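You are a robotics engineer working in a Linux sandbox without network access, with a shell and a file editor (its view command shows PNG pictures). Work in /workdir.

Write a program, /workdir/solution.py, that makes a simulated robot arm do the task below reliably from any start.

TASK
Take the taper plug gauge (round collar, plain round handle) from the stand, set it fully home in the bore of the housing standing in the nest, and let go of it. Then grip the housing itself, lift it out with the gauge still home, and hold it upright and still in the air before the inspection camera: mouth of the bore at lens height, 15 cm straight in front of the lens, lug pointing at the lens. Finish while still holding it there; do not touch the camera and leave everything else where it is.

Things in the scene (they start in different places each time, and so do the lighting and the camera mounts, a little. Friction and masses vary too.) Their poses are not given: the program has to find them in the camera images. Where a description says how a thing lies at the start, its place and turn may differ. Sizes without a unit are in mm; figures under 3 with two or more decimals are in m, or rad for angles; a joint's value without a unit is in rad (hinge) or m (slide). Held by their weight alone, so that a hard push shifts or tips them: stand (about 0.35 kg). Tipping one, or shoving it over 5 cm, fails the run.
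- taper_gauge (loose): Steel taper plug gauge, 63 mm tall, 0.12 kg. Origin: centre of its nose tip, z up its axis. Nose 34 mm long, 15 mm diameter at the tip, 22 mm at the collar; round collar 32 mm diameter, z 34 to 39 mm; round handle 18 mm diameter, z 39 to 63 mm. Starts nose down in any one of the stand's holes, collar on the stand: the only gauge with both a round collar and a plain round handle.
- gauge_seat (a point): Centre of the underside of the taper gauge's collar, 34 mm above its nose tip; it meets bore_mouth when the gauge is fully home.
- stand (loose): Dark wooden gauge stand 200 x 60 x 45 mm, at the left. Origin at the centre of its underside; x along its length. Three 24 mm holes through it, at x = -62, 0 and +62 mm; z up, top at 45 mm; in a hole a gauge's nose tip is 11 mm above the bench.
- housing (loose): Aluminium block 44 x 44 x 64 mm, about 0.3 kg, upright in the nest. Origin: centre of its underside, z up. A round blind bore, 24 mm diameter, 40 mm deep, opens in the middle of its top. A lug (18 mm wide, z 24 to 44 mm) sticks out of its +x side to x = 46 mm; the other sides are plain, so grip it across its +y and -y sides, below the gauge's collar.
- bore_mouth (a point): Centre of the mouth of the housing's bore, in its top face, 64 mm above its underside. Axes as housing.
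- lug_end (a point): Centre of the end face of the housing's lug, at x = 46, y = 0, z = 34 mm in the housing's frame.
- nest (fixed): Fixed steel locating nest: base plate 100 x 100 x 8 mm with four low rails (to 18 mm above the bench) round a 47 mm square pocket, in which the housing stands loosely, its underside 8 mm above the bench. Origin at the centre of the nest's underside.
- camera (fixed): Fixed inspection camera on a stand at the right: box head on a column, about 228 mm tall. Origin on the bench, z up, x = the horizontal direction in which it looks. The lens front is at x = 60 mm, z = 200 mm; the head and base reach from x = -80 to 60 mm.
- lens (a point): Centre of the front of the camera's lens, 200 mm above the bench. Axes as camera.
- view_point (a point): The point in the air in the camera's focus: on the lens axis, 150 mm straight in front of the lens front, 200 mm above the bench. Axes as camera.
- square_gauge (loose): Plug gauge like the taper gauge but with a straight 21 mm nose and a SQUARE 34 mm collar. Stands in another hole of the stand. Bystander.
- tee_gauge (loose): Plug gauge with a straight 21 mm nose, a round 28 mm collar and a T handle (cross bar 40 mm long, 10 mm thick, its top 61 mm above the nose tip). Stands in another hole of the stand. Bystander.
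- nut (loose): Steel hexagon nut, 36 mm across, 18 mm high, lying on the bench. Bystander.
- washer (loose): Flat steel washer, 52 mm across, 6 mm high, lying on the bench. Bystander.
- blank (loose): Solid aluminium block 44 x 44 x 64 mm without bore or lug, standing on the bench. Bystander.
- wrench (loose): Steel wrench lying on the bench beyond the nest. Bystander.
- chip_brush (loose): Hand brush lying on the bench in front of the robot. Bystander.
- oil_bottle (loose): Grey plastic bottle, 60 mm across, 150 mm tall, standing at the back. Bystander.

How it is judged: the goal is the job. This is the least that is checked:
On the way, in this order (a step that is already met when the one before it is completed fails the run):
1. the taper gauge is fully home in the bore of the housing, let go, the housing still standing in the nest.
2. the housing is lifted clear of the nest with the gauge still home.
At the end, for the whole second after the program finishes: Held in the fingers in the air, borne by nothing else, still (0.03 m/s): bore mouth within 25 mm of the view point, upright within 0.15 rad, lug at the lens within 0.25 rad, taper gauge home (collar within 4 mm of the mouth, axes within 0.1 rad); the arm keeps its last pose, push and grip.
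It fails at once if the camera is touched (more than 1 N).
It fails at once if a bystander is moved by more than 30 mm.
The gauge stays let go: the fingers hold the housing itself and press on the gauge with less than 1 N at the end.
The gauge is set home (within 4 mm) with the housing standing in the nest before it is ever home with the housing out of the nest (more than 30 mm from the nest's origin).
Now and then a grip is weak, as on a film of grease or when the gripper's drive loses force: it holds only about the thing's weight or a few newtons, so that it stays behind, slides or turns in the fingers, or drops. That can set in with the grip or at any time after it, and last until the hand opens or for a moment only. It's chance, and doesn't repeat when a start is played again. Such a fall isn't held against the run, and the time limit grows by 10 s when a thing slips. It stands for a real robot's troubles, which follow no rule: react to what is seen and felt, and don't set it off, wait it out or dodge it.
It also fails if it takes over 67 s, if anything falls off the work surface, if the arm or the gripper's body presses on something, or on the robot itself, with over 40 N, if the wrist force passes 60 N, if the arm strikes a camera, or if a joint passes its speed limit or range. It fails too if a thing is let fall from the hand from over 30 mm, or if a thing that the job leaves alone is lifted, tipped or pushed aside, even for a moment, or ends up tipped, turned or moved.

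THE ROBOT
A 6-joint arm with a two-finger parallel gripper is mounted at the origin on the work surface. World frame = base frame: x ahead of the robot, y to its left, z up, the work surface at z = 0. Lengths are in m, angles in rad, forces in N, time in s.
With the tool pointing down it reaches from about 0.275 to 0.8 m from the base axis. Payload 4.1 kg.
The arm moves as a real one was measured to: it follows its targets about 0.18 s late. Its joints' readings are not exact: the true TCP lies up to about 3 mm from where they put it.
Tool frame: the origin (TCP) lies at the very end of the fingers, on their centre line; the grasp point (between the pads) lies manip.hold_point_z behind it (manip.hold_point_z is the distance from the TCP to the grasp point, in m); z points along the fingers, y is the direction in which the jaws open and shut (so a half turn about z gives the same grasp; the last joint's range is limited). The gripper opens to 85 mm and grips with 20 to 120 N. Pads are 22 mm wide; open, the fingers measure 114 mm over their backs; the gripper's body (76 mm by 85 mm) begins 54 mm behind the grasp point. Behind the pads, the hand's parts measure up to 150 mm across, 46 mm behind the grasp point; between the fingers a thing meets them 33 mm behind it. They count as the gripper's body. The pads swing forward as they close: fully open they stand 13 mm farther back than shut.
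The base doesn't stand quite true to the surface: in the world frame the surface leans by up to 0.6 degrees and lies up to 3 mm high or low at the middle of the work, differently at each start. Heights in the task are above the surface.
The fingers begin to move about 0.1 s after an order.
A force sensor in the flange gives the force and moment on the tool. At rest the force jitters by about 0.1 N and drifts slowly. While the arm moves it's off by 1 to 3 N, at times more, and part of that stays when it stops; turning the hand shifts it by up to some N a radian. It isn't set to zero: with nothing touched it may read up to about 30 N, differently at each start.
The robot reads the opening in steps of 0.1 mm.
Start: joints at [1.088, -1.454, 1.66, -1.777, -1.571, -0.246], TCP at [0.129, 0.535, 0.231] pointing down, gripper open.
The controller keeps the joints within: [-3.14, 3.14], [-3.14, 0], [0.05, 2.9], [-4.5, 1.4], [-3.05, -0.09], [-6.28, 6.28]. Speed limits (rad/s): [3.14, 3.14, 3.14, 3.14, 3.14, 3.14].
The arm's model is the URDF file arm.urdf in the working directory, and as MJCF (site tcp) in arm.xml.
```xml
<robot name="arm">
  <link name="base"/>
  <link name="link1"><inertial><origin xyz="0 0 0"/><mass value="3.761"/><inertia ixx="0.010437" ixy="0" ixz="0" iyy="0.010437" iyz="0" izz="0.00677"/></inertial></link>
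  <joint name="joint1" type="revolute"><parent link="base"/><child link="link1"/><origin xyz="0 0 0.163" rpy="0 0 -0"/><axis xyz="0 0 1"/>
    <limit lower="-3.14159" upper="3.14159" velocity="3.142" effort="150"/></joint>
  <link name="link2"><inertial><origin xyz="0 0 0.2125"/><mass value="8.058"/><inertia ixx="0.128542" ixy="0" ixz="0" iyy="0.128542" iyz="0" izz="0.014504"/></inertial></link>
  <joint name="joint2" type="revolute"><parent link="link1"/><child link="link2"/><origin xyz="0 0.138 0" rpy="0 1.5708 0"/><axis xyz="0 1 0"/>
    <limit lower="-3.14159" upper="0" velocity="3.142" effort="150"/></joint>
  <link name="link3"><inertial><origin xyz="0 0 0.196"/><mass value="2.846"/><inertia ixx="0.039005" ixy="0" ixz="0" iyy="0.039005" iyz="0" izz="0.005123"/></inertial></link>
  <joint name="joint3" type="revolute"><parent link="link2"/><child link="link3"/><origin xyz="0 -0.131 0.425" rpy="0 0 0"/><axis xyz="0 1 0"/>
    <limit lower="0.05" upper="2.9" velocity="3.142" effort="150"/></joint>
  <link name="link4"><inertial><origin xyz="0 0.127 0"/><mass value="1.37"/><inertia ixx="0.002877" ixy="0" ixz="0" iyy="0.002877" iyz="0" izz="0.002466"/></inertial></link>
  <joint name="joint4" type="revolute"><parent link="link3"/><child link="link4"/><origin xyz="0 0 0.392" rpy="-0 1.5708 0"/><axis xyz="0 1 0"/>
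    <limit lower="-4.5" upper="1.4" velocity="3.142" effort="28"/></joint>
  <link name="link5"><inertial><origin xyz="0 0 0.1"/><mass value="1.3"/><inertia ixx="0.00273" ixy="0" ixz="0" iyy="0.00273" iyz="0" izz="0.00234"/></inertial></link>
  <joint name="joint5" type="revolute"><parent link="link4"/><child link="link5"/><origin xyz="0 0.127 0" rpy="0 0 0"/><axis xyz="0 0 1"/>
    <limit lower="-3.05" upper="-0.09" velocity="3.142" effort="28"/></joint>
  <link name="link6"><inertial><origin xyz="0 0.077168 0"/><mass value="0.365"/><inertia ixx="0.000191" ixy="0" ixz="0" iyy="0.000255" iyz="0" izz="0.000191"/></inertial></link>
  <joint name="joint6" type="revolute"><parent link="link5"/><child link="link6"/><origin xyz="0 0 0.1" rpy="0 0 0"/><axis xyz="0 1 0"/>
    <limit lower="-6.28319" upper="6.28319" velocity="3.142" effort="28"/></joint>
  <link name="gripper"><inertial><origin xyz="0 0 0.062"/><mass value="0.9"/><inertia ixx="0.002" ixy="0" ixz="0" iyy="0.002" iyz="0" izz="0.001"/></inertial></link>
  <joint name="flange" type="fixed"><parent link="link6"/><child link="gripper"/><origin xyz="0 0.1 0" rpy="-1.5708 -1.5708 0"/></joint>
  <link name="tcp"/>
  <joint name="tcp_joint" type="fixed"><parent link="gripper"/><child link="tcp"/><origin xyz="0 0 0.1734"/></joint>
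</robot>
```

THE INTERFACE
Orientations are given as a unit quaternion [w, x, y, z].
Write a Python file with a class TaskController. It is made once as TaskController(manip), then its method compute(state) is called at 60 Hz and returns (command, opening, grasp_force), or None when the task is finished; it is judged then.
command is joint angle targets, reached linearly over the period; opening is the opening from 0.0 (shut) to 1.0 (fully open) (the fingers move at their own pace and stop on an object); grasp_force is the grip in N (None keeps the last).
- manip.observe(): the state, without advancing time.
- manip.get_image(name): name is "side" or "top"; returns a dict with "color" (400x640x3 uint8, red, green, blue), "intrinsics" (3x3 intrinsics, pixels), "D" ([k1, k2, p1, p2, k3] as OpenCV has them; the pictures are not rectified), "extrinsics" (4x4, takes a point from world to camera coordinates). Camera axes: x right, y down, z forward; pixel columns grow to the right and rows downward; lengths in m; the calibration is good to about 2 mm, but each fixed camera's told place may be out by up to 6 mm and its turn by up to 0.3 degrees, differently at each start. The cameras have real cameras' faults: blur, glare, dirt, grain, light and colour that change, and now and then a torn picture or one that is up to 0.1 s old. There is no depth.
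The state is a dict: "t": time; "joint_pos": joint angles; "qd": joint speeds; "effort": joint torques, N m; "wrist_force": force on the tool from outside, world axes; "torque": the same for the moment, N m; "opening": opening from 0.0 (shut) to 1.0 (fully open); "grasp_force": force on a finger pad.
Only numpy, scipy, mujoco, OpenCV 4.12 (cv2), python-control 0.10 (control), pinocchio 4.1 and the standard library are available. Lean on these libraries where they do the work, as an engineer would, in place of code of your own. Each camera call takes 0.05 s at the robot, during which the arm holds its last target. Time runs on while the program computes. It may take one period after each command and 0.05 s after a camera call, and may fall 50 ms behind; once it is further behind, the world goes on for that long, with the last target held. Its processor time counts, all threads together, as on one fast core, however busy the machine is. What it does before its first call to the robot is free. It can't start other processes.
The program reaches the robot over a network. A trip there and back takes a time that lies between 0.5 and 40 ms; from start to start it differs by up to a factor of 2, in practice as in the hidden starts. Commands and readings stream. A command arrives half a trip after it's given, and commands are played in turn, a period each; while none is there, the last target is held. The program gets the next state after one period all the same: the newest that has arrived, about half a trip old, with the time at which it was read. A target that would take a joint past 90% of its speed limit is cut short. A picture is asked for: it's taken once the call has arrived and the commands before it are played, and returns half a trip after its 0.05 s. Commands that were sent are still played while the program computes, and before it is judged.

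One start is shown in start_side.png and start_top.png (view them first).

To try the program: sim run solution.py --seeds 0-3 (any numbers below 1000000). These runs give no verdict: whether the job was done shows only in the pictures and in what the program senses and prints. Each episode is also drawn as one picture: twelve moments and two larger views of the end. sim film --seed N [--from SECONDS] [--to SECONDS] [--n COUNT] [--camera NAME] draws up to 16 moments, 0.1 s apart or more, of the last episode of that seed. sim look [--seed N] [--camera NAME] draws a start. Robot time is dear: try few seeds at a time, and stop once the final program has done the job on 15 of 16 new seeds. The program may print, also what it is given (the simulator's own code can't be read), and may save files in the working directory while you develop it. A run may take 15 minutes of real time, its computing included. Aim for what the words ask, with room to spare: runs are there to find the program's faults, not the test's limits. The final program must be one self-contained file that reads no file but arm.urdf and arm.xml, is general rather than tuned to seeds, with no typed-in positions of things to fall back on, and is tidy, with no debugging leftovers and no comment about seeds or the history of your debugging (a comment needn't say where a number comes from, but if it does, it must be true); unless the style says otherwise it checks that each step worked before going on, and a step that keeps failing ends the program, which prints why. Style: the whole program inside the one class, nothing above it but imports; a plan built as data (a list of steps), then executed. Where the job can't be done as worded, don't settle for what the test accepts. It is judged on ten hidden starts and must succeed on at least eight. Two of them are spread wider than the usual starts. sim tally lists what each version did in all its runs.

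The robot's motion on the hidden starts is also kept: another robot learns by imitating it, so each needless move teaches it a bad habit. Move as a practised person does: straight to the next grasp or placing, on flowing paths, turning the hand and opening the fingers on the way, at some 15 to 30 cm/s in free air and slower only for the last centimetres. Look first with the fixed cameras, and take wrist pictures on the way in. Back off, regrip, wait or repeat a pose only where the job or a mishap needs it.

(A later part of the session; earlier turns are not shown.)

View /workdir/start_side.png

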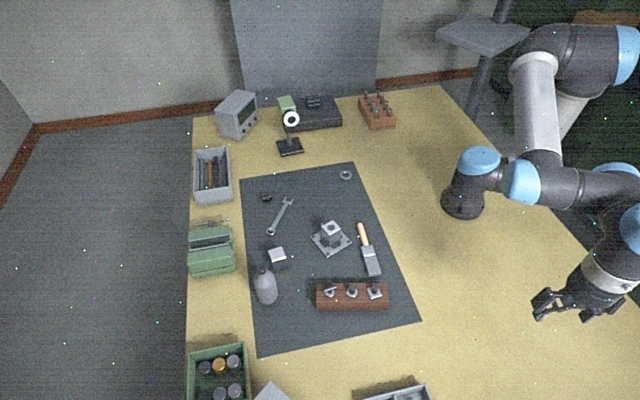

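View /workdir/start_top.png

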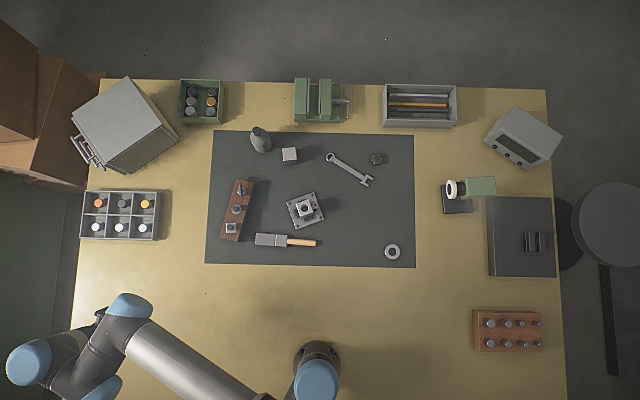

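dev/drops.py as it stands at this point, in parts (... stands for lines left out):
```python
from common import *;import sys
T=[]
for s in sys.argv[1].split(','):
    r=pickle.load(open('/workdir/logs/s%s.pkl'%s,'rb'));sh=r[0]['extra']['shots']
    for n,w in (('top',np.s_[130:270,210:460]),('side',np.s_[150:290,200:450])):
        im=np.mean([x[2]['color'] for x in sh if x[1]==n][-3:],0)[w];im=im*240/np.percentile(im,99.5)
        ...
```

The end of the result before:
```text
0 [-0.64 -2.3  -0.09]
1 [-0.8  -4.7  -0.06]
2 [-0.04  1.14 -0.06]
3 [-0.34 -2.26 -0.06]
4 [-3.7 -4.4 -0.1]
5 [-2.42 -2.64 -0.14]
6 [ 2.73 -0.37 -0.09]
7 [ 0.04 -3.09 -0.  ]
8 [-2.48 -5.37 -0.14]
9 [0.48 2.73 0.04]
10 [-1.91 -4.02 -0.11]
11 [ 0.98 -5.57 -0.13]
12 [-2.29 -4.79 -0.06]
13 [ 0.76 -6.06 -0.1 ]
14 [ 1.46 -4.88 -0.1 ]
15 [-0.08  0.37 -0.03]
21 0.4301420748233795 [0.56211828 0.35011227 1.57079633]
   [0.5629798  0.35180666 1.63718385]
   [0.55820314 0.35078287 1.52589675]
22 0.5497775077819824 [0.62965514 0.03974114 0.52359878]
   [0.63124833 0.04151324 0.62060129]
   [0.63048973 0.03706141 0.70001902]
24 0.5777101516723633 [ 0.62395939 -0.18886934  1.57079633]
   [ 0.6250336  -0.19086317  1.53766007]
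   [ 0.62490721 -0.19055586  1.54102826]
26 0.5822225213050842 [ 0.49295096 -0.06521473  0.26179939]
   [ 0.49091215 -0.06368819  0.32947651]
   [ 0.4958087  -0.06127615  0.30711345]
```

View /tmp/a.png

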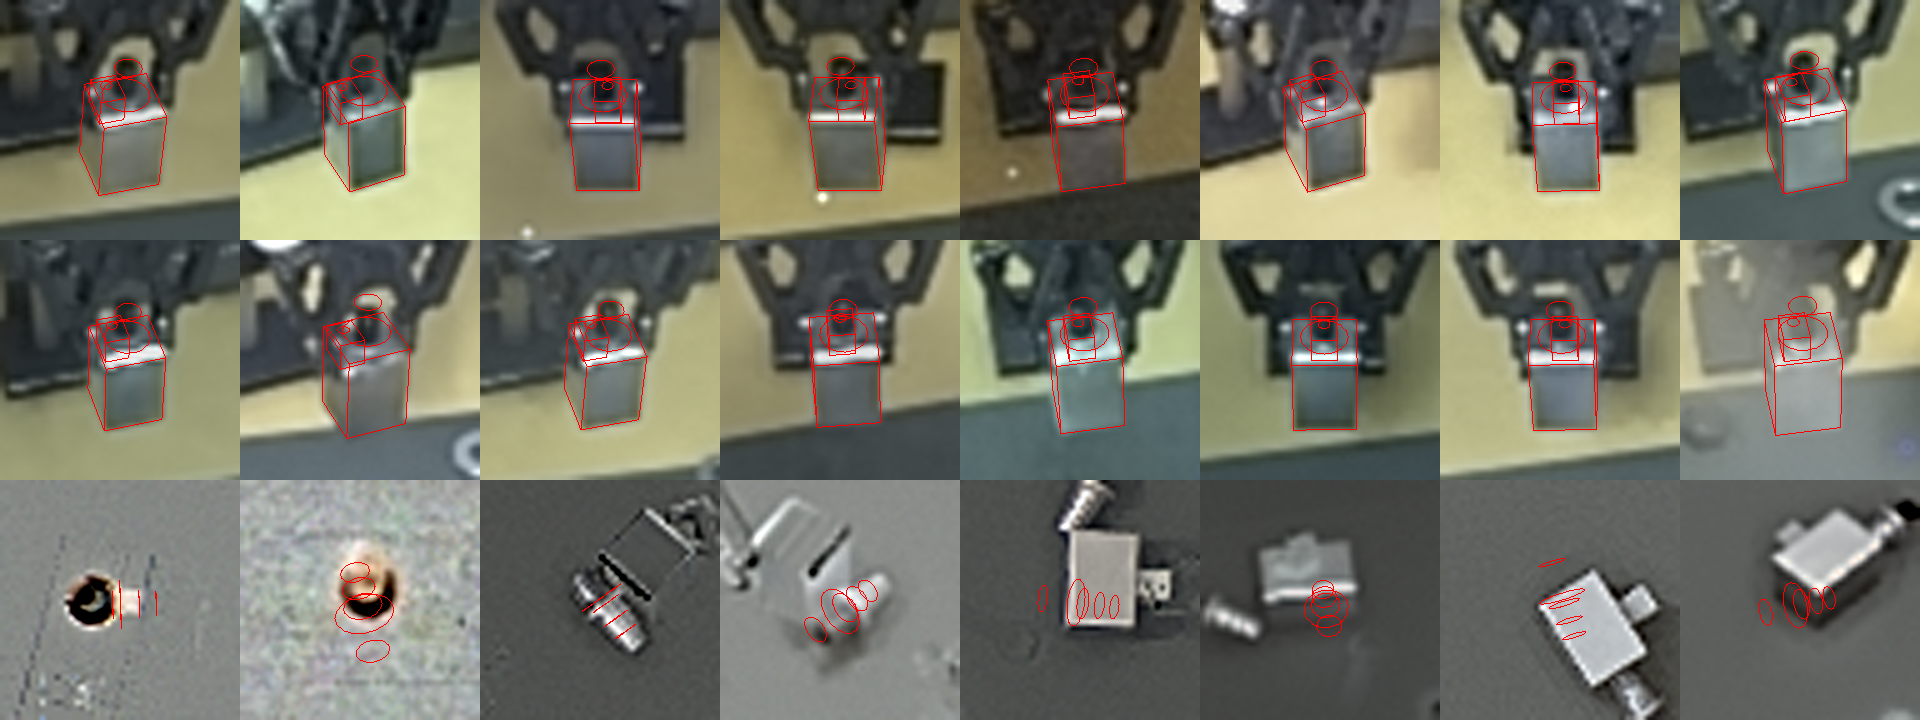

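```bash
cd /workdir; cat > solution.py <<'E'
from collections import Counter, deque
from itertools import permutations, product

import cv2
import mujoco
import numpy as np
from scipy.ndimage import convolve1d, map_coordinates
from scipy.optimize import least_squares
from scipy.spatial.transform import Rotation


class TaskController:
    """Sets the taper gauge home in the housing and holds the housing before the camera.

    Things are found by fitting drawings of their shapes to the two fixed cameras' pictures;
    the error that remains is taken out by touch as the fingers close. The plan is a list of
    steps. Each step is a generator that yields once per control period and raises Mishap if
    it did not work, whereupon a new plan is built from where the job stands.
    """

    class Mishap(Exception):
        """A step did not work. `remedy` names the plan to go on with, if there is one."""

        def __init__(self, why, remedy=None):
            super().__init__(why)
            self.remedy = remedy

    PERIOD = 1 / 60
    TRIES = 4                       # failures of one step before giving up
    UP = np.array([0.0, 0.0, 1.0])

    # The parts, in m and rad
    HOLES = (-0.062, 0.0, 0.062)
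    STAND_TOP, NEST_FLOOR, MOUTH_HEIGHT, NOSE = 0.045, 0.008, 0.072, 0.034
    LENS_HEIGHT, VIEW_DISTANCE = 0.200, 0.210       # from the camera's origin
    LYING_HEIGHT, LYING_PITCH = 0.0155, 0.245       # gauge at rest on collar and nose tip

    # The hand and the arm
    STROKE = 0.085
    WIDTH = {"gauge": 0.018, "housing": 0.044}
    READY = {"gauge": 0.044, "housing": 0.066}      # opening while coming down round it
    CLOSING = {"gauge": 0.036, "housing": 0.025}    # m/s while feeling for it
    GENTLE, SQUEEZE = 20.0, 50.0                    # N
    GAUGE_GRIP, LYING_GRIP = 0.0115, 0.016          # TCP along the handle from the gauge's seat
    LYING_LEAN = 0.6                                # the hand's lean when picking the gauge up
    HOUSING_GRIP = 0.022                            # TCP below the bore's mouth
    LEVER = 0.25                                    # wrist moment per N across the fingertips
    LEAD = 0.08                                     # s of the arm's lag made up by aiming ahead
    FAST, BRISK, NEAR, TURN_RATE = 0.27, 0.16, 0.06, 1.9

    # The pictures
    STEEL, DARK, WOOD = (150, 150, 150), (50, 50, 50), (140, 90, 75)
    BRIGHT, GREEN, MAT, BENCH = (210, 210, 210), (120, 160, 115), (80, 82, 80), (165, 150, 100)
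    GREY_MIX, RED_MIX, GREEN_MIX = [(1, 1, 1)], [(1, -1.5, 0.5)], [(-3, 3, 0), (0, 0, 1)]
    LEFT, MIDDLE = ((0.2, 0.85), (0.0, 0.65)), ((0.25, 0.82), (-0.35, 0.4))     # x and y ranges
    RIGHT, WHOLE = ((0.25, 0.8), (-0.7, -0.15)), ((0.28, 0.8), (-0.45, 0.55))   # to search
    PIXEL_NOISE = {"top": 0.2, "side": 0.4}

    def __init__(self, manip):
        cv2.setNumThreads(1)
        self.manip = manip
        self.model = mujoco.MjModel.from_xml_path("arm.xml")
        self.data = mujoco.MjData(self.model)
        self.shapes = self._make_shapes()
        self.state = manip.observe()
        self.joints = np.array(self.state["joint_pos"])
        self.point, self.attitude = self._forward(self.joints)      # where the TCP should be
        self.tcp, self.velocity = self.point, np.zeros(3)           # where it is; its planned speed
        self.lookout = (self.point, self.attitude)                  # clear of both cameras' view
        self.gap, self.squeeze = self.STROKE, self.SQUEEZE
        self.wrenches = deque(maxlen=24)
        self.step = None
        self.first_views, self.seen = {}, {}        # the survey's pictures, and the poses in each
        self.places, self.yaws = {}, {}             # where the hand is to find things
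        self.gauge_lies = False
        self.gripped_at = None
        self.job = self._execute()

    def compute(self, state):
        self.state = state
        self.tcp = self._forward(state["joint_pos"])[0]
        self.wrenches.append(np.r_[state["wrist_force"], state["torque"]])
        if next(self.job, "finished") == "finished":
            return None
        self.joints = self._inverse(self.point + self.LEAD * self.velocity, self.attitude)
        return self.joints, self.gap / self.STROKE, self.squeeze

    # ------------------------------------------------------------------ the plan

    def _plan(self, name):
        """The steps that are left, each as (title, action, arguments...)."""
        seat = [("reach for the gauge", self._reach_gauge),
                ("grip the gauge", self._grip, "gauge"),
                ("set the gauge home", self._seat_gauge),
                ("let go of the gauge", self._let_go)]
        show = [("reach for the housing", self._reach_housing),
                ("grip the housing", self._grip, "housing"),
                ("bring the housing before the camera", self._present),
                ("hold the housing still", self._hold)]
        return {"start": [("survey the bench", self._survey)] + seat + show,
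                "gauge": seat + show,
                "housing": show,
                "regrip gauge": [("put the gauge back", self._put_back, "gauge")] + seat + show,
                "regrip housing": [("put the housing back", self._put_back, "housing")] + show,
                "look": [("find the parts again", self._look_again)]}[name]

    def _execute(self):
        """Run the plan. A step may return the name of a plan that replaces the rest."""
        plan, failures = self._plan("start"), Counter()
        while plan:
            self.step, action, *arguments = plan.pop(0)
            try:
                sequel = yield from action(*arguments)
            except self.Mishap as mishap:
                print(f"{self.state['t']:.1f} s, trying to {self.step}: {mishap}")
                yield from self._brake()
                failures[self.step] += 1
                sequel = mishap.remedy
                if sequel is None or failures[self.step] >= self.TRIES:
                    print(f"Giving up: could not {self.step}, because {mishap}.")
                    return
            if sequel:
                plan = self._plan(sequel)
        print("Done: the housing is held before the camera with the gauge home.")

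    # ------------------------------------------------------------------ the steps

    def _survey(self):
        """Find the gauge, the housing and the inspection camera."""
        views = self._look()
        half_turn = np.arange(16) * np.pi / 16
        stand = self._find(views, "stand", self.LEFT, half_turn, self.RED_MIX, self.MAT, self.STAND_TOP)
        nest = self._find(views, "nest", self.MIDDLE, half_turn[:8] - 0.75 * np.pi,
                          self.GREY_MIX, self.MAT, self.MOUTH_HEIGHT / 2)
        camera = self._find(views, "camera", self.RIGHT, half_turn, self.GREEN_MIX, self.BENCH,
                            self.LENS_HEIGHT)
        hole = self._taper_hole(views, stand)
        contrast = self._lug_contrast(views["top"], nest["top"], 0.0)
        if np.diff(np.sort(contrast))[-1] < 0.1:
            raise self.Mishap("the lug cannot be made out", "start")
        lug = (0, 0, contrast.argmax() * np.pi / 2)
        gauge = {k: pose + hole * self._heading(pose[2]) for k, pose in stand.items()}
        housing = {k: self._fit(views[k], self.shapes["nest"], pose + lug) for k, pose in nest.items()}
        seat, mouth, head = self._fuse(views, [(gauge, self.STAND_TOP), (housing, self.MOUTH_HEIGHT),
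                                               (camera, self.LENS_HEIGHT)])
        along, facing, looking = (np.mean([pose[2] for pose in thing.values()])
                                  for thing in (stand, housing, camera))
        self.first_views, self.seen = views, {"stand": stand, "gauge": gauge, "housing": housing}
        self.places = {"gauge": seat, "housing": mouth,
                       "view": head + self.VIEW_DISTANCE * self._heading(looking),
                       "top view's origin": mouth - (*housing["top"][:2], self.MOUTH_HEIGHT)}
        self.yaws = {"gauge": along, "housing": facing, "view": looking + np.pi}
        yield

    def _reach_gauge(self):
        """Jaws across the stand, clear of the other gauges; or across the gauge if it lies."""
        attitude = self._hand_down(self.yaws["gauge"] + np.pi / 2)
        grasp, clearance = self.places["gauge"] + self.GAUGE_GRIP * self.UP, 0.06
        if self.gauge_lies:
            handle = self._tip(self.yaws["gauge"], np.pi / 2 - self.LYING_PITCH) @ self.UP
            attitude = self._tip(self.yaws["gauge"], self.LYING_LEAN) @ attitude
            grasp, clearance = self.places["gauge"] + self.LYING_GRIP * handle, 0.12
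            if not 0.27 < np.linalg.norm((grasp - 0.27 * attitude[:, 2])[:2]) < 0.8:
                raise self.Mishap("it lies out of reach")
        yield from self._reach("gauge", grasp, attitude, clearance)

    def _reach_housing(self):
        grasp = self.places["housing"] - self.HOUSING_GRIP * self.UP
        yield from self._reach("housing", grasp, self._hand_down(self.yaws["housing"] + np.pi / 2), 0.09)

    def _reach(self, thing, grasp, attitude, clearance):
        """Set the fingers and turn the hand on the way, then come down round the thing."""
        self.gap = self.READY[thing]
        if self._apart(self.point, grasp) < 0.02:
            clearance = np.clip(self.point[2] - grasp[2], 0.0, 0.03)
            yield from self._await_opening(self.WIDTH[thing] + 0.004)
        careful = thing == "gauge" and self.gauge_lies
        legs = [(grasp + clearance * self.UP, attitude, self.FAST),
                (grasp + min(clearance, 0.06 if careful else 0.025) * self.UP, attitude, self.BRISK),
                (grasp, attitude, self.NEAR / 2 if careful else self.NEAR)]
        for _ in self._sweep(legs):
            yield
            if self._jolt() > 6.0:
                self._halt()
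                if np.linalg.norm(self.tcp - grasp) > 0.008:
                    raise self.Mishap("the hand met something on the way", "look")
                yield from self._move(self.point + 0.003 * self.UP, self.NEAR)
                return

    def _grip(self, thing):
        """Close gently, centre the hand on the thing from the first touch, then squeeze."""
        width, jaw = self.WIDTH[thing], self.attitude[:, 1]
        offset = yield from self._feel_for(thing)
        if abs(offset) > 0.014:
            raise self.Mishap("the fingers met something too wide", "look")
        if abs(offset) > 0.0006:
            gap = self.gap
            for done in self._sweep([(self.point + offset * jaw, self.attitude, 0.04)], 0.1):
                self.gap = gap + (width - gap) * done ** 2
                yield
            for name in ["gauge"] if thing == "gauge" and self.gauge_lies else self.places:
                self.places[name] = self.places[name] + offset * jaw
        self.gap, self.squeeze, self.gripped_at, firm = 0.0, self.SQUEEZE, self.point, 0
        for _ in range(40):
            yield
            firm = firm + 1 if self._firm() else 0
            if firm == 5:
                break
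        if abs(self._opening() - width) > 0.005:
            raise self.Mishap(f"the fingers closed to {1000 * self._opening():.0f} mm", "look")
        if not self._firm():
            raise self.Mishap("the grip is weak", thing)

    def _feel_for(self, thing):
        """Close until one finger touches; returns how far off centre along the jaws it stands."""
        width, rest, touched = self.WIDTH[thing], self._wrench(4), None
        self.squeeze = self.GENTLE
        for _ in range(90):
            self.gap = max(self.gap - self.CLOSING[thing] * self.PERIOD, width)
            yield
            push = self._side_force(rest) @ self.attitude[:, 1]
            if self.state["grasp_force"] > 0.03 or abs(push) > 0.5:
                touched = touched or self._opening()
                if abs(push) > 0.25:
                    return np.sign(push) * max(touched - width, 0.0) / 2
            else:
                rest += 0.1 * (self._wrench(1) - rest)
            if self._opening() < width + 0.001:
                break
        return 0.0

    def _seat_gauge(self):
        """Lift the gauge, carry it over and lower it into the bore until the collar bears."""
        start, turn, pace = self.point, np.eye(3), 0.03
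        if self.gauge_lies:         # stand it up, leaving the hand leaning away from the camera
            turn = (self._turn(-np.pi / 2 - self.yaws["gauge"])
                    @ self._tip(self.yaws["gauge"], self.LYING_PITCH - np.pi / 2))
            pace = 0.018
        attitude = turn @ self.attitude
        home = self.places["housing"] + turn @ (start - self.places["gauge"])
        entry = home + self.NOSE * self.UP
        over = entry[2] + 0.04
        legs = [(start + 0.055 * self.UP, self.attitude, 0.13),
                (self._towards(start, home, over), self.attitude, 0.22),
                (self._towards(home, start, over), attitude, self.FAST),
                (entry + 0.022 * self.UP, attitude, self.BRISK),
                (entry + 0.007 * self.UP, attitude, self.NEAR)]
        around = [radius * self._heading((k + turned) * np.pi / 3)
                  for radius, turned in ((0.0055, 0.5), (0.01, 0.0)) for k in (1, 4, 0, 3, 2, 5)]
        for shift in [np.zeros(3)] + around:
            aim = home + shift
            if shift.any():         # the nose met the rim: try beside that place
                clear = self.point[2] + 0.003
                legs = [(np.append(p[:2], clear), attitude, 0.04) for p in (self.point, aim)]
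            legs += [(aim + 0.005 * self.UP, attitude, pace), (aim - 0.016 * self.UP, attitude, 0.012)]
            yield from self._lower_into_bore(legs, aim, 0.2 if shift.any() else 0.45)
            if self.tcp[2] < home[2] + 0.02:
                self.gauge_lies = False
                return
        raise self.Mishap("the nose keeps meeting the rim")

    def _lower_into_bore(self, legs, home, blend):
        """Follow the legs until the gauge bears on something, giving way to the taper."""
        rest = None
        for tick, _ in enumerate(self._sweep(legs, blend)):
            yield
            self._watch_grip("gauge", 0.045)
            if self._apart(self.point, home) > 0.008 or self.velocity[2] >= 0:
                if tick > self.wrenches.maxlen and self._jolt() > 10.0:
                    self._halt()
                    raise self.Mishap("the gauge struck something on the way")
                continue
            if rest is None or self.tcp[2] > home[2] + self.NOSE:
                rest = self._wrench(4)
            push = self._side_force(rest) * (1, 1, 0)
            size = np.linalg.norm(push)
            if size > 0.3:
                self.point = self.point + push / size * min(0.004 * (size - 0.3), 0.006) * self.PERIOD
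            if self._wrench(2)[2] - rest[2] > 5.0 or self._jolt() > 5.0:
                self._halt()
                return
        raise self.Mishap("the collar never came to bear")

    def _let_go(self):
        self.gap = self.READY["housing"]
        yield from self._await_opening(self.WIDTH["gauge"] + 0.006)

    def _present(self):
        """Lift the housing out and carry it to the view point, turning the lug to the lens."""
        start, turn = self.point, self._turn(self.yaws["view"] - self.yaws["housing"])
        goal = self.places["view"] + turn @ (start - self.places["housing"])
        legs = [(start + 0.04 * self.UP, self.attitude, 0.11),
                (self._towards(start, goal, start[2] + 0.09), self.attitude, 0.2),
                (goal, turn @ self.attitude, 0.22)]
        for _ in self._sweep(legs):
            yield
            self._watch_grip("housing", 0.032)
            if self._jolt() < -25.0:
                self._halt()
                raise self.Mishap("the housing is caught", "regrip housing")

    def _hold(self):
        """Finish once the arm is at rest and the housing is not sliding out of the fingers."""
        pressure = deque(maxlen=30)
        for _ in range(180):
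            yield
            self._watch_grip("housing", 0.0)
            pressure.append(self.state["grasp_force"])
            steady = len(pressure) == pressure.maxlen and np.ptp(pressure) < 0.05 * pressure[-1]
            arrived = np.linalg.norm(self.tcp - self.point) < 0.002 and np.abs(self.state["qd"]).max() < 0.02
            if arrived and (self._firm() or steady):
                return
        raise self.Mishap("the hold does not steady")

    # ------------------------------------------------------------------ recovering

    def _watch_grip(self, thing, guided):
        """Notice a lost or weak grip. Up to a lift of `guided` the thing drops back in place."""
        lying = thing == "gauge" and self.gauge_lies
        in_place = (self._apart(self.point, self.gripped_at) < 0.003 and not lying
                    and self.tcp[2] - self.gripped_at[2] < guided)
        if self._opening() < self.WIDTH[thing] - 0.006:
            self.gap = self.READY[thing]
            raise self.Mishap(f"the {thing} slipped out", thing if in_place else "look")
        if in_place and not self._firm():
            raise self.Mishap("the grip went weak", f"regrip {thing}")

    def _put_back(self, thing):
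        """Lower the thing to where it was gripped, if it is still in the fingers."""
        for _ in self._sweep([(self.gripped_at, self.attitude, 0.04)], 0.2):
            if self._opening() < self.WIDTH[thing] - 0.004 or self._jolt() > 8.0:
                self._halt()
                return
            yield

    def _look_again(self):
        """Get out of the cameras' way, see where the parts are now, and name the plan for that."""
        self.gap = self.READY["housing"]
        yield from self._await_opening(self.WIDTH["housing"] + 0.004)
        above = np.append(self.point[:2], self.lookout[0][2])
        for _ in self._sweep([(above, self.attitude, self.BRISK), (*self.lookout, self.FAST)]):
            yield
        views, origin = self._look(), self.places["top view's origin"]
        housing, drop = self.seen["housing"], 0.0
        if self._lug_contrast(views["top"], housing["top"], 0.0)[0] < 0.35:
            housing, drop = self._housing_on_bench(views["top"]), -self.NEST_FLOOR
        self.places["housing"] = origin + (*housing["top"][:2], self.MOUTH_HEIGHT + drop)
        self.yaws["housing"] = housing["top"][2]
        if self._gauge_in(views, housing, self.MOUTH_HEIGHT + drop, "housing", housing, drop):
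            return "housing"
        self.gauge_lies = not self._gauge_in(views, self.seen["gauge"], self.STAND_TOP,
                                             "block", self.seen["stand"], 0.0)
        pose, height = self.seen["gauge"]["top"], self.STAND_TOP
        if self.gauge_lies:
            ignored = [(pose, self.STAND_TOP, 0.025), (housing["top"], 0.05, 0.04)]
            if drop:
                ignored.append((self.seen["housing"]["top"], 0.05, 0.05))
            pose, height = self._newcomer(views["top"], "lying gauge", ignored), self.LYING_HEIGHT
        self.places["gauge"], self.yaws["gauge"] = origin + (*pose[:2], height), pose[2]
        return "gauge"

    def _housing_on_bench(self, top):
        """Pose in each view of the housing, if it landed upright."""
        was = self.seen["housing"]
        ignored = [(was["top"], 0.05, 0.05), (self.seen["gauge"]["top"], self.STAND_TOP, 0.025)]
        pose = self._newcomer(top, "loose housing", ignored)
        contrast = self._lug_contrast(top, pose, -self.NEST_FLOOR)
        if contrast.max() < 0.6:
            raise self.Mishap("the housing is not standing upright")
        pose = self._fit(top, self.shapes["loose housing"], pose + (0, 0, contrast.argmax() * np.pi / 2))
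        return {k: pose + was[k] - was["top"] for k in was}

    # ------------------------------------------------------------------ moving

    def _forward(self, joints):
        self.data.qpos[:] = joints
        mujoco.mj_kinematics(self.model, self.data)
        tcp = self.data.site("tcp")
        return tcp.xpos.copy(), tcp.xmat.reshape(3, 3).copy()

    def _inverse(self, point, attitude):
        joints, jacobian = self.joints, np.zeros((6, 6))
        for _ in range(3):
            at, facing = self._forward(joints)
            mujoco.mj_comPos(self.model, self.data)
            mujoco.mj_jacSite(self.model, self.data, jacobian[:3], jacobian[3:], self.model.site("tcp").id)
            error = np.r_[point - at, Rotation.from_matrix(attitude @ facing.T).as_rotvec()]
            joints = joints + np.linalg.solve(jacobian.T @ jacobian + 1e-5 * np.eye(6), jacobian.T @ error)
        low, high = self.model.jnt_range.T
        return np.clip(joints, low + 0.02, high - 0.02)

    def _sweep(self, legs, blend=0.45):
        """Run through (point, attitude, speed) legs without stopping; yields the share done.

        The legs are smoothed over `blend` seconds, which rounds corners and changes of speed.
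        Corrections made to self.point on the way are kept.
        """
        origin, knots, times = self.attitude, [np.r_[self.point, 0, 0, 0]], [0.0]
        for point, attitude, speed in legs:
            knots.append(np.r_[point, Rotation.from_matrix(attitude @ origin.T).as_rotvec()])
            length, angle = np.linalg.norm((knots[-1] - knots[-2]).reshape(2, 3), axis=1)
            times.append(times[-1] + max(length / speed, angle / self.TURN_RATE, 1e-4))
        kernel = np.hanning(2 * round(blend / 2 / self.PERIOD) + 1)
        clock = np.arange(-blend / 2, times[-1] + blend / 2 + self.PERIOD, self.PERIOD)
        path = np.stack([np.interp(clock, times, column) for column in np.transpose(knots)], 1)
        path = convolve1d(path, kernel / kernel.sum(), axis=0, mode="nearest")
        attitudes = Rotation.from_rotvec(path[:, 3:]).as_matrix() @ origin
        for k, move in enumerate(np.diff(path[:, :3], axis=0), 1):
            self.point, self.velocity, self.attitude = self.point + move, move / self.PERIOD, attitudes[k]
            yield k / (len(path) - 1)
        self.velocity = np.zeros(3)

    def _move(self, point, speed):
        for _ in self._sweep([(point, self.attitude, speed)], 0.2):
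            yield

    def _brake(self):
        """Come to a stop smoothly."""
        while np.linalg.norm(self.velocity) > 0.01:
            self.velocity = 0.7 * self.velocity
            self.point = self.point + self.velocity * self.PERIOD
            yield
        self.velocity = np.zeros(3)

    def _halt(self):
        """Stop at once, where the hand is now."""
        self.point, self.velocity = self.tcp, np.zeros(3)

    def _await_opening(self, width):
        for _ in range(90):
            if self._opening() > width:
                return
            yield
        raise self.Mishap("the fingers do not open")

    # ------------------------------------------------------------------ feeling

    def _opening(self):
        return self.state["opening"] * self.STROKE

    def _firm(self):
        return self.state["grasp_force"] > 0.5 * self.SQUEEZE

    def _wrench(self, count):
        return np.mean(list(self.wrenches)[-count:], 0)

    def _jolt(self):
        """Rise of the upward force on the hand over the last third of a second."""
        return self._wrench(2)[2] - np.mean(list(self.wrenches)[:8], 0)[2]

    def _side_force(self, rest):
        """Force across the fingertips, from the wrist moment, which is the steadier reading."""
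        return np.cross((self._wrench(2) - rest)[3:], self.attitude[:, 2]) / self.LEVER

    # ------------------------------------------------------------------ geometry

    @staticmethod
    def _heading(yaw):
        return np.array([np.cos(yaw), np.sin(yaw), 0.0])

    @staticmethod
    def _turn(yaw):
        c, s = np.cos(yaw), np.sin(yaw)
        return np.array([[c, -s, 0.0], [s, c, 0.0], [0.0, 0.0, 1.0]])

    def _tip(self, yaw, angle):
        """The rotation that tips the vertical over by an angle, towards a heading."""
        return Rotation.from_rotvec(angle * self._heading(yaw + np.pi / 2)).as_matrix()

    def _hand_down(self, jaw_yaw):
        """Fingers down and jaws along the given heading, by the shorter turn."""
        now = np.arctan2(self.attitude[1, 1], self.attitude[0, 1])
        yaw = now + (jaw_yaw - now + np.pi / 2) % np.pi - np.pi / 2
        return self._turn(yaw) @ np.array([[0, 1.0, 0], [1, 0, 0], [0, 0, -1]])

    @staticmethod
    def _apart(a, b):
        return np.hypot(a[0] - b[0], a[1] - b[1])

    def _towards(self, a, b, height):
        """A point at the given height, a little way from over a towards b."""
        share = 0.035 / max(self._apart(a, b), 0.14)
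        return np.append((a + share * (b - a))[:2], height)

    # ------------------------------------------------------------------ shapes
    # A shape is a list of convex solids, in which later ones hide earlier ones. A solid is
    # (faces, their outward normals, the patch each belongs to, a rough colour). Sizes are in mm.

    def _make_shapes(self):
        box, rod = self._box, self._rod
        collar, handle = rod(32, (0, 5), self.STEEL), rod(18, (5, 29), self.DARK)
        nose = [rod(16, (-34, -23), self.STEEL), rod(18, (-23, -12), self.STEEL), rod(21, (-12, 0), self.STEEL)]
        block = [box((-100, 100), (-30, 30), (0, 45), self.WOOD)]
        gauges = [solid for x in self.HOLES for solid in self._placed([collar, handle], (x, 0, 0), self.STAND_TOP)]
        housing = [box((22, 46), (-9, 9), (32, 52), self.STEEL), rod(8, (52, 52), self.DARK, (38, 0)),
                   box((-22, 22), (-22, 22), (8, 72), self.BRIGHT)]
        bore = [rod(24, (72, 72), self.DARK)]
        screw_and_rail = [rod(9, (8, 8), self.DARK, (40, 40)), box((23.5, 31.5), (-14, 14), (8, 18), self.DARK)]
        nest = [box((-50, 50), (-50, 50), (0, 8), self.STEEL)]
        nest += [solid for k in range(4) for solid in self._placed(screw_and_rail, (0, 0, k * np.pi / 2))]
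        body = [box((-80, 20), (-50, 50), (0, 12), self.DARK), box((-62, 20), (-27, 27), (172, 228), self.GREEN)]
        optics = [rod(42, (20, 48), self.DARK), rod(56, (48, 60), self.BRIGHT), rod(32, (60, 60), self.DARK)]
        level = self._tip(0.0, np.pi / 2)
        return {
            "block": block,
            "stand": block + gauges,
            "hole": [rod(24, (0, 0), self.DARK)],
            "taper": [collar, handle],
            "square": [box((-17, 17), (-17, 17), (0, 5), self.STEEL), handle],
            "tee": [rod(28, (0, 5), self.STEEL), rod(12, (5, 20), self.DARK)]
                   + self._moved([rod(10, (-20, 20), self.DARK)], level, (0, 0, 0.022)),
            "lying gauge": self._moved(nose + [collar, handle], self._tip(0.0, np.pi / 2 - self.LYING_PITCH),
                                       (0, 0, self.LYING_HEIGHT)),
            "housing": housing,
            "loose housing": self._placed(housing + bore, (0, 0, 0), -self.NEST_FLOOR),
            "nest": nest + housing + bore,
            "camera": body + self._moved(optics, level, (0, 0, self.LENS_HEIGHT)),
        }

    def _box(self, x, y, z, colour):
        outline = [(x[0], y[0]), (x[1], y[0]), (x[1], y[1]), (x[0], y[1])]
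        return self._prism(np.array(outline, float), z, colour, range(6))

    def _rod(self, diameter, z, colour, at=(0, 0)):
        a = np.arange(16) * np.pi / 8
        outline = at + diameter / 2 * np.c_[np.cos(a), np.sin(a)]
        return self._prism(outline, z, colour, [0] * 16 + [1, 1])

    def _prism(self, outline, z, colour, patches):
        """Upright prism over a counter-clockwise outline; every face is padded to 16 corners."""
        low, high = (np.c_[outline, np.full(len(outline), level)] / 1000 for level in z)
        sides = np.stack([low, np.roll(low, -1, 0), np.roll(high, -1, 0), high], 1)
        faces = np.concatenate([sides.repeat(4, 1), np.stack([low, high]).repeat(16 // len(outline), 1)])
        normals = np.r_[np.cross(np.roll(low, -1, 0) - low, self.UP), [-self.UP, self.UP]]
        return faces, normals, np.array(patches), colour

    @staticmethod
    def _moved(shape, rotation, shift):
        return [(faces @ rotation.T + shift, normals @ rotation.T, *rest) for faces, normals, *rest in shape]

    def _placed(self, shape, pose, height=0.0):
        """The shape at a pose (x, y, yaw), raised by a height."""
        return self._moved(shape, self._turn(pose[2]), (pose[0], pose[1], height))

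    # ------------------------------------------------------------------ pictures

    def _look(self):
        """A view from each camera: the median of three pictures, with its calibration."""
        shots = [{key: self.manip.get_image(key) for key in ("top", "side")} for _ in range(3)]
        return {key: self._view([shot[key] for shot in shots]) for key in ("top", "side")}

    @staticmethod
    def _view(shots):
        pose = np.asarray(shots[0]["extrinsics"], float)
        return {"image": np.median([shot["color"] for shot in shots], 0).astype(np.float32),
                "K": np.asarray(shots[0]["intrinsics"], float), "D": np.asarray(shots[0]["D"], float),
                "R": pose[:3, :3], "eye": -pose[:3, :3].T @ pose[:3, 3]}

    @staticmethod
    def _project(view, points):
        points = (np.asarray(points, float) - view["eye"]) @ view["R"].T
        pixels = cv2.projectPoints(points.reshape(-1, 3), np.zeros(3), np.zeros(3), view["K"], view["D"])[0]
        return pixels.reshape(points.shape[:-1] + (2,))

    @staticmethod
    def _unproject(view, pixel, height):
        ray = np.append(cv2.undistortPoints(np.array([[pixel]], float), view["K"], view["D"]), 1.0) @ view["R"]
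        return view["eye"] + ray * (height - view["eye"][2]) / ray[2]

    def _window(self, view, points, margin):
        """The part of the picture that holds the points."""
        pixels, size = self._project(view, points).reshape(-1, 2), np.array(view["image"].shape[1::-1])
        low = np.clip(np.floor(pixels.min(0)) - margin, 0, size - 2).astype(int)
        high = np.clip(np.ceil(pixels.max(0)) + margin + 1, low + 2, size).astype(int)
        return np.s_[low[1]:high[1], low[0]:high[0]]

    def _frame(self, view, shape, margin):
        return self._window(view, np.concatenate([solid[0][-2:] for solid in shape]), margin)

    def _draw(self, view, shape, window, fine=4):
        """Share of each pixel covered by each visible patch, and those patches' numbers.

        Patch 0 is the background; six numbers follow for each solid.
        """
        h, w = (side.stop - side.start for side in window)
        faces, normals = (np.concatenate([solid[k] for solid in shape]) for k in (0, 1))
        patches = np.concatenate([1 + 6 * i + solid[2] for i, solid in enumerate(shape)])
        visible = np.einsum("ij,ij->i", normals, view["eye"] - faces[:, 0]) > 0
        used, index = np.unique(np.r_[0, patches[visible]], return_inverse=True)
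        pixels = self._project(view, faces[visible]) - (window[1].start, window[0].start)
        polygons = np.rint(((pixels + 0.5) * fine - 0.5) * 16).astype(np.int32)
        canvas = np.zeros((h * fine, w * fine), np.uint8)
        for polygon, k in zip(polygons, index[1:].tolist()):
            cv2.fillConvexPoly(canvas, polygon, k, cv2.LINE_8, 4)
        cell = (np.arange(h * fine)[:, None] // fine * w + np.arange(w * fine) // fine) * len(used)
        count = np.bincount((cell + canvas).ravel(), minlength=h * w * len(used))
        cover = count.reshape(h, w, -1).astype(np.float32) / fine ** 2
        return cv2.GaussianBlur(cover, (3, 3), 0.55).reshape(h, w, -1), used

    def _match(self, view, shape, near, yaws, window, mix, ground, height):
        """Best (score, pose) of the shape in a window, by template matching on mixed colours."""
        mix = np.array(mix, np.float32).T
        scene = view["image"][window] @ mix
        colours = np.array([ground] + [solid[3] for solid in shape for _ in range(6)], np.float32) @ mix
        anchor = self._project(view, (near[0], near[1], height))
        found = []
        for yaw in yaws:
            placed = self._placed(shape, (near[0], near[1], yaw))
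            frame = self._frame(view, placed, 3)
            cover, used = self._draw(view, placed, frame, 2)
            _, score, _, at = cv2.minMaxLoc(cv2.matchTemplate(scene, cover @ colours[used], cv2.TM_CCOEFF_NORMED))
            pixel = anchor + at + (window[1].start - frame[1].start, window[0].start - frame[0].start)
            found.append((score, np.append(self._unproject(view, pixel, height)[:2], yaw)))
        return max(found, key=lambda entry: entry[0])

    def _search(self, view, shape, area, yaws, mix, ground, height):
        """Best (score, pose) of the shape in an area of the bench."""
        window = self._window(view, list(product(*area, (0.0, height))), 0)
        pose = self._match(view, shape, np.mean(area, 1), yaws, window, mix, ground, height)[1]
        window = self._frame(view, self._placed(shape, pose), 8)
        return self._match(view, shape, pose, pose[2] + np.array([-0.1, 0.0, 0.1]), window, mix, ground, height)

    def _surround(self, view, shape, window):
        """Mask of the pixels on and next to the shape, and the background continued under them."""
        free = (self._draw(view, shape, window)[0][..., 0] > 0.97).astype(np.float32)
        share = cv2.GaussianBlur(free, (0, 0), 1.5)[..., None] + 1e-6
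        ground = cv2.GaussianBlur(view["image"][window] * free[..., None], (0, 0), 1.5) / share
        return cv2.dilate(1 - free, np.ones((3, 3))) > 0, ground

    def _misfit(self, view, shape, window, mask, ground):
        """Picture minus drawing, with each patch painted in the colour that suits it best."""
        cover = self._draw(view, shape, window)[0][mask]
        a, b = cover[:, 1:], view["image"][window][mask] - cover[:, :1] * ground[mask]
        return b - a @ np.linalg.solve(a.T @ a + 1e-3 * np.eye(a.shape[1]), a.T @ b)

    def _fit(self, view, shape, pose):
        """Refine a pose to a fraction of a pixel, by robust Gauss-Newton steps on the misfit."""
        steps = np.array([0.0015, 0.0015, 0.025])
        window = self._frame(view, self._placed(shape, pose), 5)
        for _ in range(4):
            surround = self._surround(view, self._placed(shape, pose), window)
            here, *beside = (self._misfit(view, self._placed(shape, pose + d), window, *surround)
                             for d in np.r_[np.zeros((1, 3)), np.diag(steps) / 2, -np.diag(steps) / 2])
            slopes = np.stack(beside[:3], -1) - np.stack(beside[3:], -1)
            size = np.linalg.norm(here, axis=1, keepdims=True)
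            trust = 1 / np.hypot(1, size / (3 * np.median(size) + 1e-6))
            move = np.linalg.lstsq((slopes * trust[..., None]).reshape(-1, 3), -(here * trust).ravel())[0]
            pose = pose + np.clip(1.3 * move, -2.5, 2.5) * steps
            if np.abs(move).max() < 0.1:
                break
        return pose

    def _compare(self, view, base, rivals):
        """Log misfit of each of several rival shapes standing on a common base."""
        window = self._frame(view, sum(rivals, []), 0)
        surround = self._surround(view, base + rivals[0], window)
        return np.log([np.sum(self._misfit(view, base + rival, window, *surround) ** 2) for rival in rivals])

    # ------------------------------------------------------------------ finding things

    def _find(self, views, name, area, yaws, mix, ground, height):
        """Pose of a thing in the top view, and in the side view too if that agrees with it."""
        shape, side = self.shapes[name], views["side"]
        score, pose = self._search(views["top"], shape, area, yaws, mix, ground, height)
        if score < 0.4:
            raise self.Mishap(f"the {name} is not to be seen", "start")
        poses = {"top": self._fit(views["top"], shape, pose)}
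        window = self._frame(side, self._placed(shape, poses["top"]), 10)
        score, pose = self._match(side, shape, poses["top"], poses["top"][2:], window, mix, ground, height)
        pose = self._fit(side, shape, pose)
        if score > 0.3 and np.all(np.abs(pose - poses["top"]) < (0.022, 0.028, 0.08)):
            poses["side"] = pose
        return poses

    def _taper_hole(self, views, stand):
        """Place along the stand of the taper gauge, from the order of gauges that fits best."""
        kinds = [("taper", 0.0)] + [("square", k * np.pi / 12) for k in range(6)]
        kinds += [("tee", k * np.pi / 10) for k in range(10)]
        cost = np.zeros((len(self.HOLES), len(kinds)))
        for (i, hole), (key, pose) in product(enumerate(self.HOLES), stand.items()):
            x, y, _ = pose + hole * self._heading(pose[2])
            rivals = [self._placed(self.shapes[kind], (x, y, yaw), self.STAND_TOP) for kind, yaw in kinds]
            cost[i] += self._compare(views[key], self._placed(self.shapes["block"], pose), rivals)
        best = {name: cost[:, [kind == name for kind, _ in kinds]].min(1) for name in ("taper", "square", "tee")}
        totals = np.full(len(self.HOLES), np.inf)
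        for i, j, k in permutations(range(len(self.HOLES))):
            totals[i] = min(totals[i], best["taper"][i] + best["square"][j] + best["tee"][k])
        if np.diff(np.sort(totals))[0] < 0.1:
            raise self.Mishap("the gauges cannot be told apart", "start")
        return self.HOLES[totals.argmin()]

    def _lug_contrast(self, view, pose, height):
        """For each quarter turn of the housing, how well the small dark hole in its lug shows."""
        shade = np.log(view["image"].mean(2) + 10)
        probe = np.array([np.zeros(3)] + [0.007 * self._heading(k * np.pi / 4) for k in range(8)])
        spots = np.array(list(product(range(35, 42), range(-3, 4), [52])))[:, None] / 1000 + probe
        contrast = []
        for k in range(4):
            pixels = self._project(view, spots @ self._turn(pose[2] + k * np.pi / 2).T + (*pose[:2], height))
            level = map_coordinates(shade, [pixels[..., 1], pixels[..., 0]], order=1)
            contrast.append(np.max(np.sort(level[:, 1:])[:, :3].mean(1) - level[:, 0]))
        return np.array(contrast)

    def _gauge_in(self, views, holes, height, base, base_poses, base_height):
        """Whether the taper gauge stands in a hole in the top of the named base shape."""
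        empty, filled = sum(
            self._compare(views[key], self._placed(self.shapes[base], base_poses[key], base_height),
                          [self._placed(self.shapes[name], pose, height) for name in ("hole", "taper")])
            for key, pose in holes.items())
        return filled < empty

    def _newcomer(self, top, name, ignored):
        """Pose of a fallen thing, from what has changed since the survey.

        Changes within the `ignored` circles, given as (place, height, radius), are left out.
        """
        old, new = self.first_views["top"]["image"], top["image"]
        change = new - old * cv2.blur(new + 1, (81, 81)) / cv2.blur(old + 1, (81, 81))
        for place, height, radius in ignored:
            centre, rim = self._project(top, [(*place[:2], height), (place[0], place[1] + radius, height)])
            cv2.circle(change, np.rint(centre).astype(int).tolist(), round(np.linalg.norm(rim - centre)), (0, 0, 0), -1)
        view = dict(top, image=change + np.float32(self.MAT))
        score, pose = self._search(view, self.shapes[name], self.WHOLE, np.arange(24) * np.pi / 12,
                                   self.GREY_MIX, self.MAT, self.LYING_HEIGHT)
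        if score < 0.35:
            raise self.Mishap(f"the {name} is not to be seen", "look")
        return self._fit(view, self.shapes[name], pose)

    def _fuse(self, views, things):
        """World points of things given as (pose in each view, height above the bench).

        The errors of the camera mounts and the lie of the bench are estimated along with them.
        """
        heights = np.array([height for _, height in things])
        guess = np.array([poses["top"][:2] for poses, _ in things])
        mount_spread, bench_spread = np.repeat([0.003, 0.0025], 3), np.array([0.002, 0.005, 0.005])

        def points(x):
            level, *lean = x[12:15] * bench_spread
            xy = guess + x[15:].reshape(-1, 2) / 1000
            return np.c_[xy, heights + level + (xy - guess.mean(0)) @ lean]

        def residuals(x):
            parts = [x[:15]]
            for (key, view), error in zip(views.items(), x[:12].reshape(2, 6) * mount_spread):
                true = dict(view, eye=view["eye"] + error[:3], R=cv2.Rodrigues(error[3:])[0] @ view["R"])
                for pixel, (poses, height) in zip(self._project(true, points(x)), things):
                    if key in poses:
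                        parts.append((pixel - self._project(view, (*poses[key][:2], height))) / self.PIXEL_NOISE[key])
            return np.concatenate(parts)

        return points(least_squares(residuals, np.zeros(15 + guess.size), method="lm").x)
E
cd dev; cat > t6.py <<'E'
import sys,os,time;sys.path.insert(0,'/workdir');os.chdir('/workdir')
from common import *;from solution import *
class M:
    def __init__(s,d,f=None): s.d=d;s.i={'top':0,'side':0};s.f=f
    def observe(s): return dict(t=0,joint_pos=np.array([1.088,-1.454,1.66,-1.777,-1.571,-.246]),opening=1.)
    def get_image(s,n):
        s.i[n]+=1;x=s.d[n][(s.i[n]-1)%len(s.d[n])]
        return dict(x,color=s.f(x['color'])) if s.f else x
def shots(s):
    e=pickle.load(open('logs/s%s.pkl'%s,'rb'))[0]['extra'];g=lambda n:[x[2] for x in e['shots'] if x[1]==n]
    return {n:g(n)[:3] for n in('top','side')},{n:g(n)[-3:] for n in('top','side')}
def bad(im):
    r=np.random.default_rng();return np.clip(cv2.GaussianBlur(im.astype('f4'),(0,0),.8)*.5+50+r.normal(0,4,im.shape),0,255).astype('u1')
if __name__=='__main__':
  for s in range(28):
    d=load(s) if s<20 else shots(s)[0]
    C=TaskController(M(d));t=time.process_time();list(C._survey());t=time.process_time()-t
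    B=TaskController(M(d,bad))
    try: list(B._survey());b=[((B.places[k]-C.places[k])*1e3).round(1) for k in('gauge','housing','view')]+[round(B.yaws['housing']-C.yaws['housing'],2),B._lug_contrast(B.first_views['top'],B.seen['housing']['top'],0).round(2)]
    except C.Mishap as e: b=[e]
    gi=(C._gauge_in(C.first_views,C.seen['housing'],.072,'housing',C.seen['housing'],0),C._gauge_in(C.first_views,C.seen['gauge'],.045,'block',C.seen['stand'],0))
    print(s,round(t,2),[len(v) for v in C.seen.values()],*gi,*b)
    if s>20:
        C.manip=M(shots(s)[1])
        try:
            g=C._look_again()
            while 1: next(g)
        except StopIteration as e: print('    ->',e.value,C.gauge_lies,C.places['gauge'].round(3),C.places['housing'].round(3),C.yaws)
        except C.Mishap as e: print('    ->',e)
E
export OMP_NUM_THREADS=1 OPENBLAS_NUM_THREADS=1; python t6.py | sed 's/np.float64//g'
```

```text
0 1.04 [2, 2, 2] False True the stand is not to be seen
1 1.1 [2, 2, 2] False True [ 0.2 -0.1 -0.2] [ 0.1 -0.  -0. ] [-0.4  0.2  0.1] 0.0 [ 0.19 -0.16 -0.01  0.  ]
2 1.15 [2, 2, 2] False True [0.1 0.  0. ] [-0.   0.2  0. ] [-0.6  0.2 -0. ] -0.01 [ 0.14 -0.1  -0.12  0.01]
3 1.29 [2, 2, 2] False True [ 0.  -0.  -0.1] [ 0.1  0.2 -0. ] [-0.2  0.5  0.1] -0.0 [ 0.12 -0.15 -0.16 -0.03]
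4 1.2 [2, 2, 2] False True the lug cannot be made out
5 1.2 [2, 2, 2] False True the lug cannot be made out
6 1.19 [2, 2, 2] False True [-0.4  1.  -0.1] [-0.5  0.5 -0. ] [-0.6  0.6 -0. ] 0.0 [ 0.24 -0.21 -0.16 -0.11]
7 1.21 [2, 2, 2] False True [-0.   0.1 -0.1] [-0.   0.6 -0. ] [-0.7  0.3  0. ] -0.0 [ 0.15 -0.15 -0.15  0.  ]
8 1.4 [2, 2, 2] False True [-0.1  0.5  0. ] [ 0.1  0.2 -0. ] [ 1.2  0.3 -0. ] -0.0 [ 0.15 -0.14 -0.15  0.03]
9 1.17 [2, 2, 2] False True [0.1 0.2 0.3] [-0.1 -0.5  0.1] [-0.1 -0.4 -0.3] 0.0 [ 0.14 -0.2  -0.18  0.02]
10 1.26 [2, 2, 2] False True [-0.1  0.8 -0.2] [ 0.2  0.4 -0. ] [0.1 0.5 0.2] 0.0 [ 0.16 -0.18 -0.16 -0.06]
11 1.33 [2, 2, 2] False True [0.1 0.1 0.1] [ 0.1  0.  -0. ] [ 0.  -0.2 -0.1] 0.0 [ 0.12 -0.1  -0.15 -0.  ]
12 1.5 [2, 2, 2] False True [ 0.2 -0.   0. ] [ 0.1 -0.  -0. ] [-0.5  0.2 -0. ] 0.0 [ 0.19 -0.2   0.03  0.03]
13 1.34 [2, 2, 2] False True [-0.1  0.2 -0. ] [0.2 0.2 0. ] [-0.7  0.4 -0. ] 0.0 [ 0.13 -0.15 -0.05  0.02]
14 1.42 [2, 2, 2] False True [-0.  -0.2  0.2] [-0.2  0.1  0. ] [-1.   0.1 -0.2] 0.01 [ 0.14 -0.21  0.03  0.02]
15 1.11 [2, 2, 2] False True [0.  0.2 0. ] [ 0.1  0.3 -0. ] [ 0.4  0.2 -0. ] 0.0 [ 0.18 -0.2  -0.21  0.04]
16 1.31 [2, 2, 2] False True [ 0.  -0.3  0.3] [ 0.1 -0.2  0. ] [ 0.5 -0.4 -0.2] 0.0 [ 0.16 -0.16  0.03 -0.05]
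17 1.34 [2, 2, 2] False True [ 0.1  0.3 -0. ] [-0.6  0.3 -0. ] [0.1 0.5 0. ] -0.01 [ 0.16 -0.08 -0.09  0.01]
18 1.1 [2, 2, 2] False True [ 0.1 -0.2  0.1] [-0.3  0.1  0. ] [ 0.1  0.3 -0.2] 0.0 [ 0.21 -0.12 -0.15  0.03]
19 1.33 [2, 2, 2] False True [ 0.2  0.  -0.1] [-0.1  0.2  0. ] [0.5 0.3 0.1] -0.0 [ 0.17 -0.14 -0.15 -0.05]
20 1.18 [2, 2, 2] False True the stand is not to be seen
21 1.34 [2, 2, 2] False True the gauges cannot be told apart
    -> gauge True [0.518 0.038 0.016] [ 0.512 -0.043  0.072] {'gauge': (4.187083185630425), 'housing': (-1.9147910623079478), 'view': (4.701605017316792)}
22 1.2 [2, 2, 2] False True [-0.3  0.  -0. ] [ 0.2  0.1 -0. ] [0.1 0.2 0.1] 0.0 [ 0.19  0.02 -0.13  0.03]
    -> gauge True [0.633 0.042 0.015] [0.568 0.148 0.072] {'gauge': (0.49502228152146344), 'housing': (-1.0275043784432356), 'view': (4.851250857994021)}
23 1.12 [2, 2, 2] False True [-0.1  0.1 -0. ] [-0.1 -0.2 -0. ] [0.5 0.2 0. ] -0.0 [ 0.16 -0.11 -0.19  0.06]
    -> housing False [0.62  0.278 0.045] [0.586 0.128 0.072] {'gauge': (2.948578904933811), 'housing': (-1.689283598057323), 'view': (4.800145129562515)}
24 1.22 [2, 2, 2] False True [-0.  -0.2  0.2] [-0.2  0.1  0. ] [-0.7 -0.1 -0.2] 0.0 [ 0.12 -0.2  -0.06 -0.02]
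    -> the housing is not standing upright
25 1.17 [2, 2, 2] False True [-0.4 -1.5  0.5] [ 0.  -0.7  0.2] [ 0.2 -1.1 -0.6] 0.0 [ 0.21 -0.12 -0.1   0.03]
    -> housing False [0.601 0.304 0.043] [ 0.503 -0.076  0.063] {'gauge': (-0.04955118859578672), 'housing': (5.453831980410819), 'view': (4.716922440036993)}
26 1.11 [2, 2, 2] False True [0.1 0.3 0. ] [-0.   0.1  0. ] [ 1.5  0.2 -0. ] 0.01 [ 0.14 -0.18 -0.18  0.01]
    -> housing False [0.59  0.273 0.044] [ 0.481 -0.073  0.063] {'gauge': (0.10642501405092226), 'housing': (9.934664720331616), 'view': (4.6296218671368745)}
27 1.23 [2, 2, 2] False True [0.1 1.  0.2] [-0.3  0.1  0. ] [ 0.  -0.3 -0.1] 0.0 [ 0.14 -0.18 -0.09 -0.01]
    -> the housing is not standing upright
```

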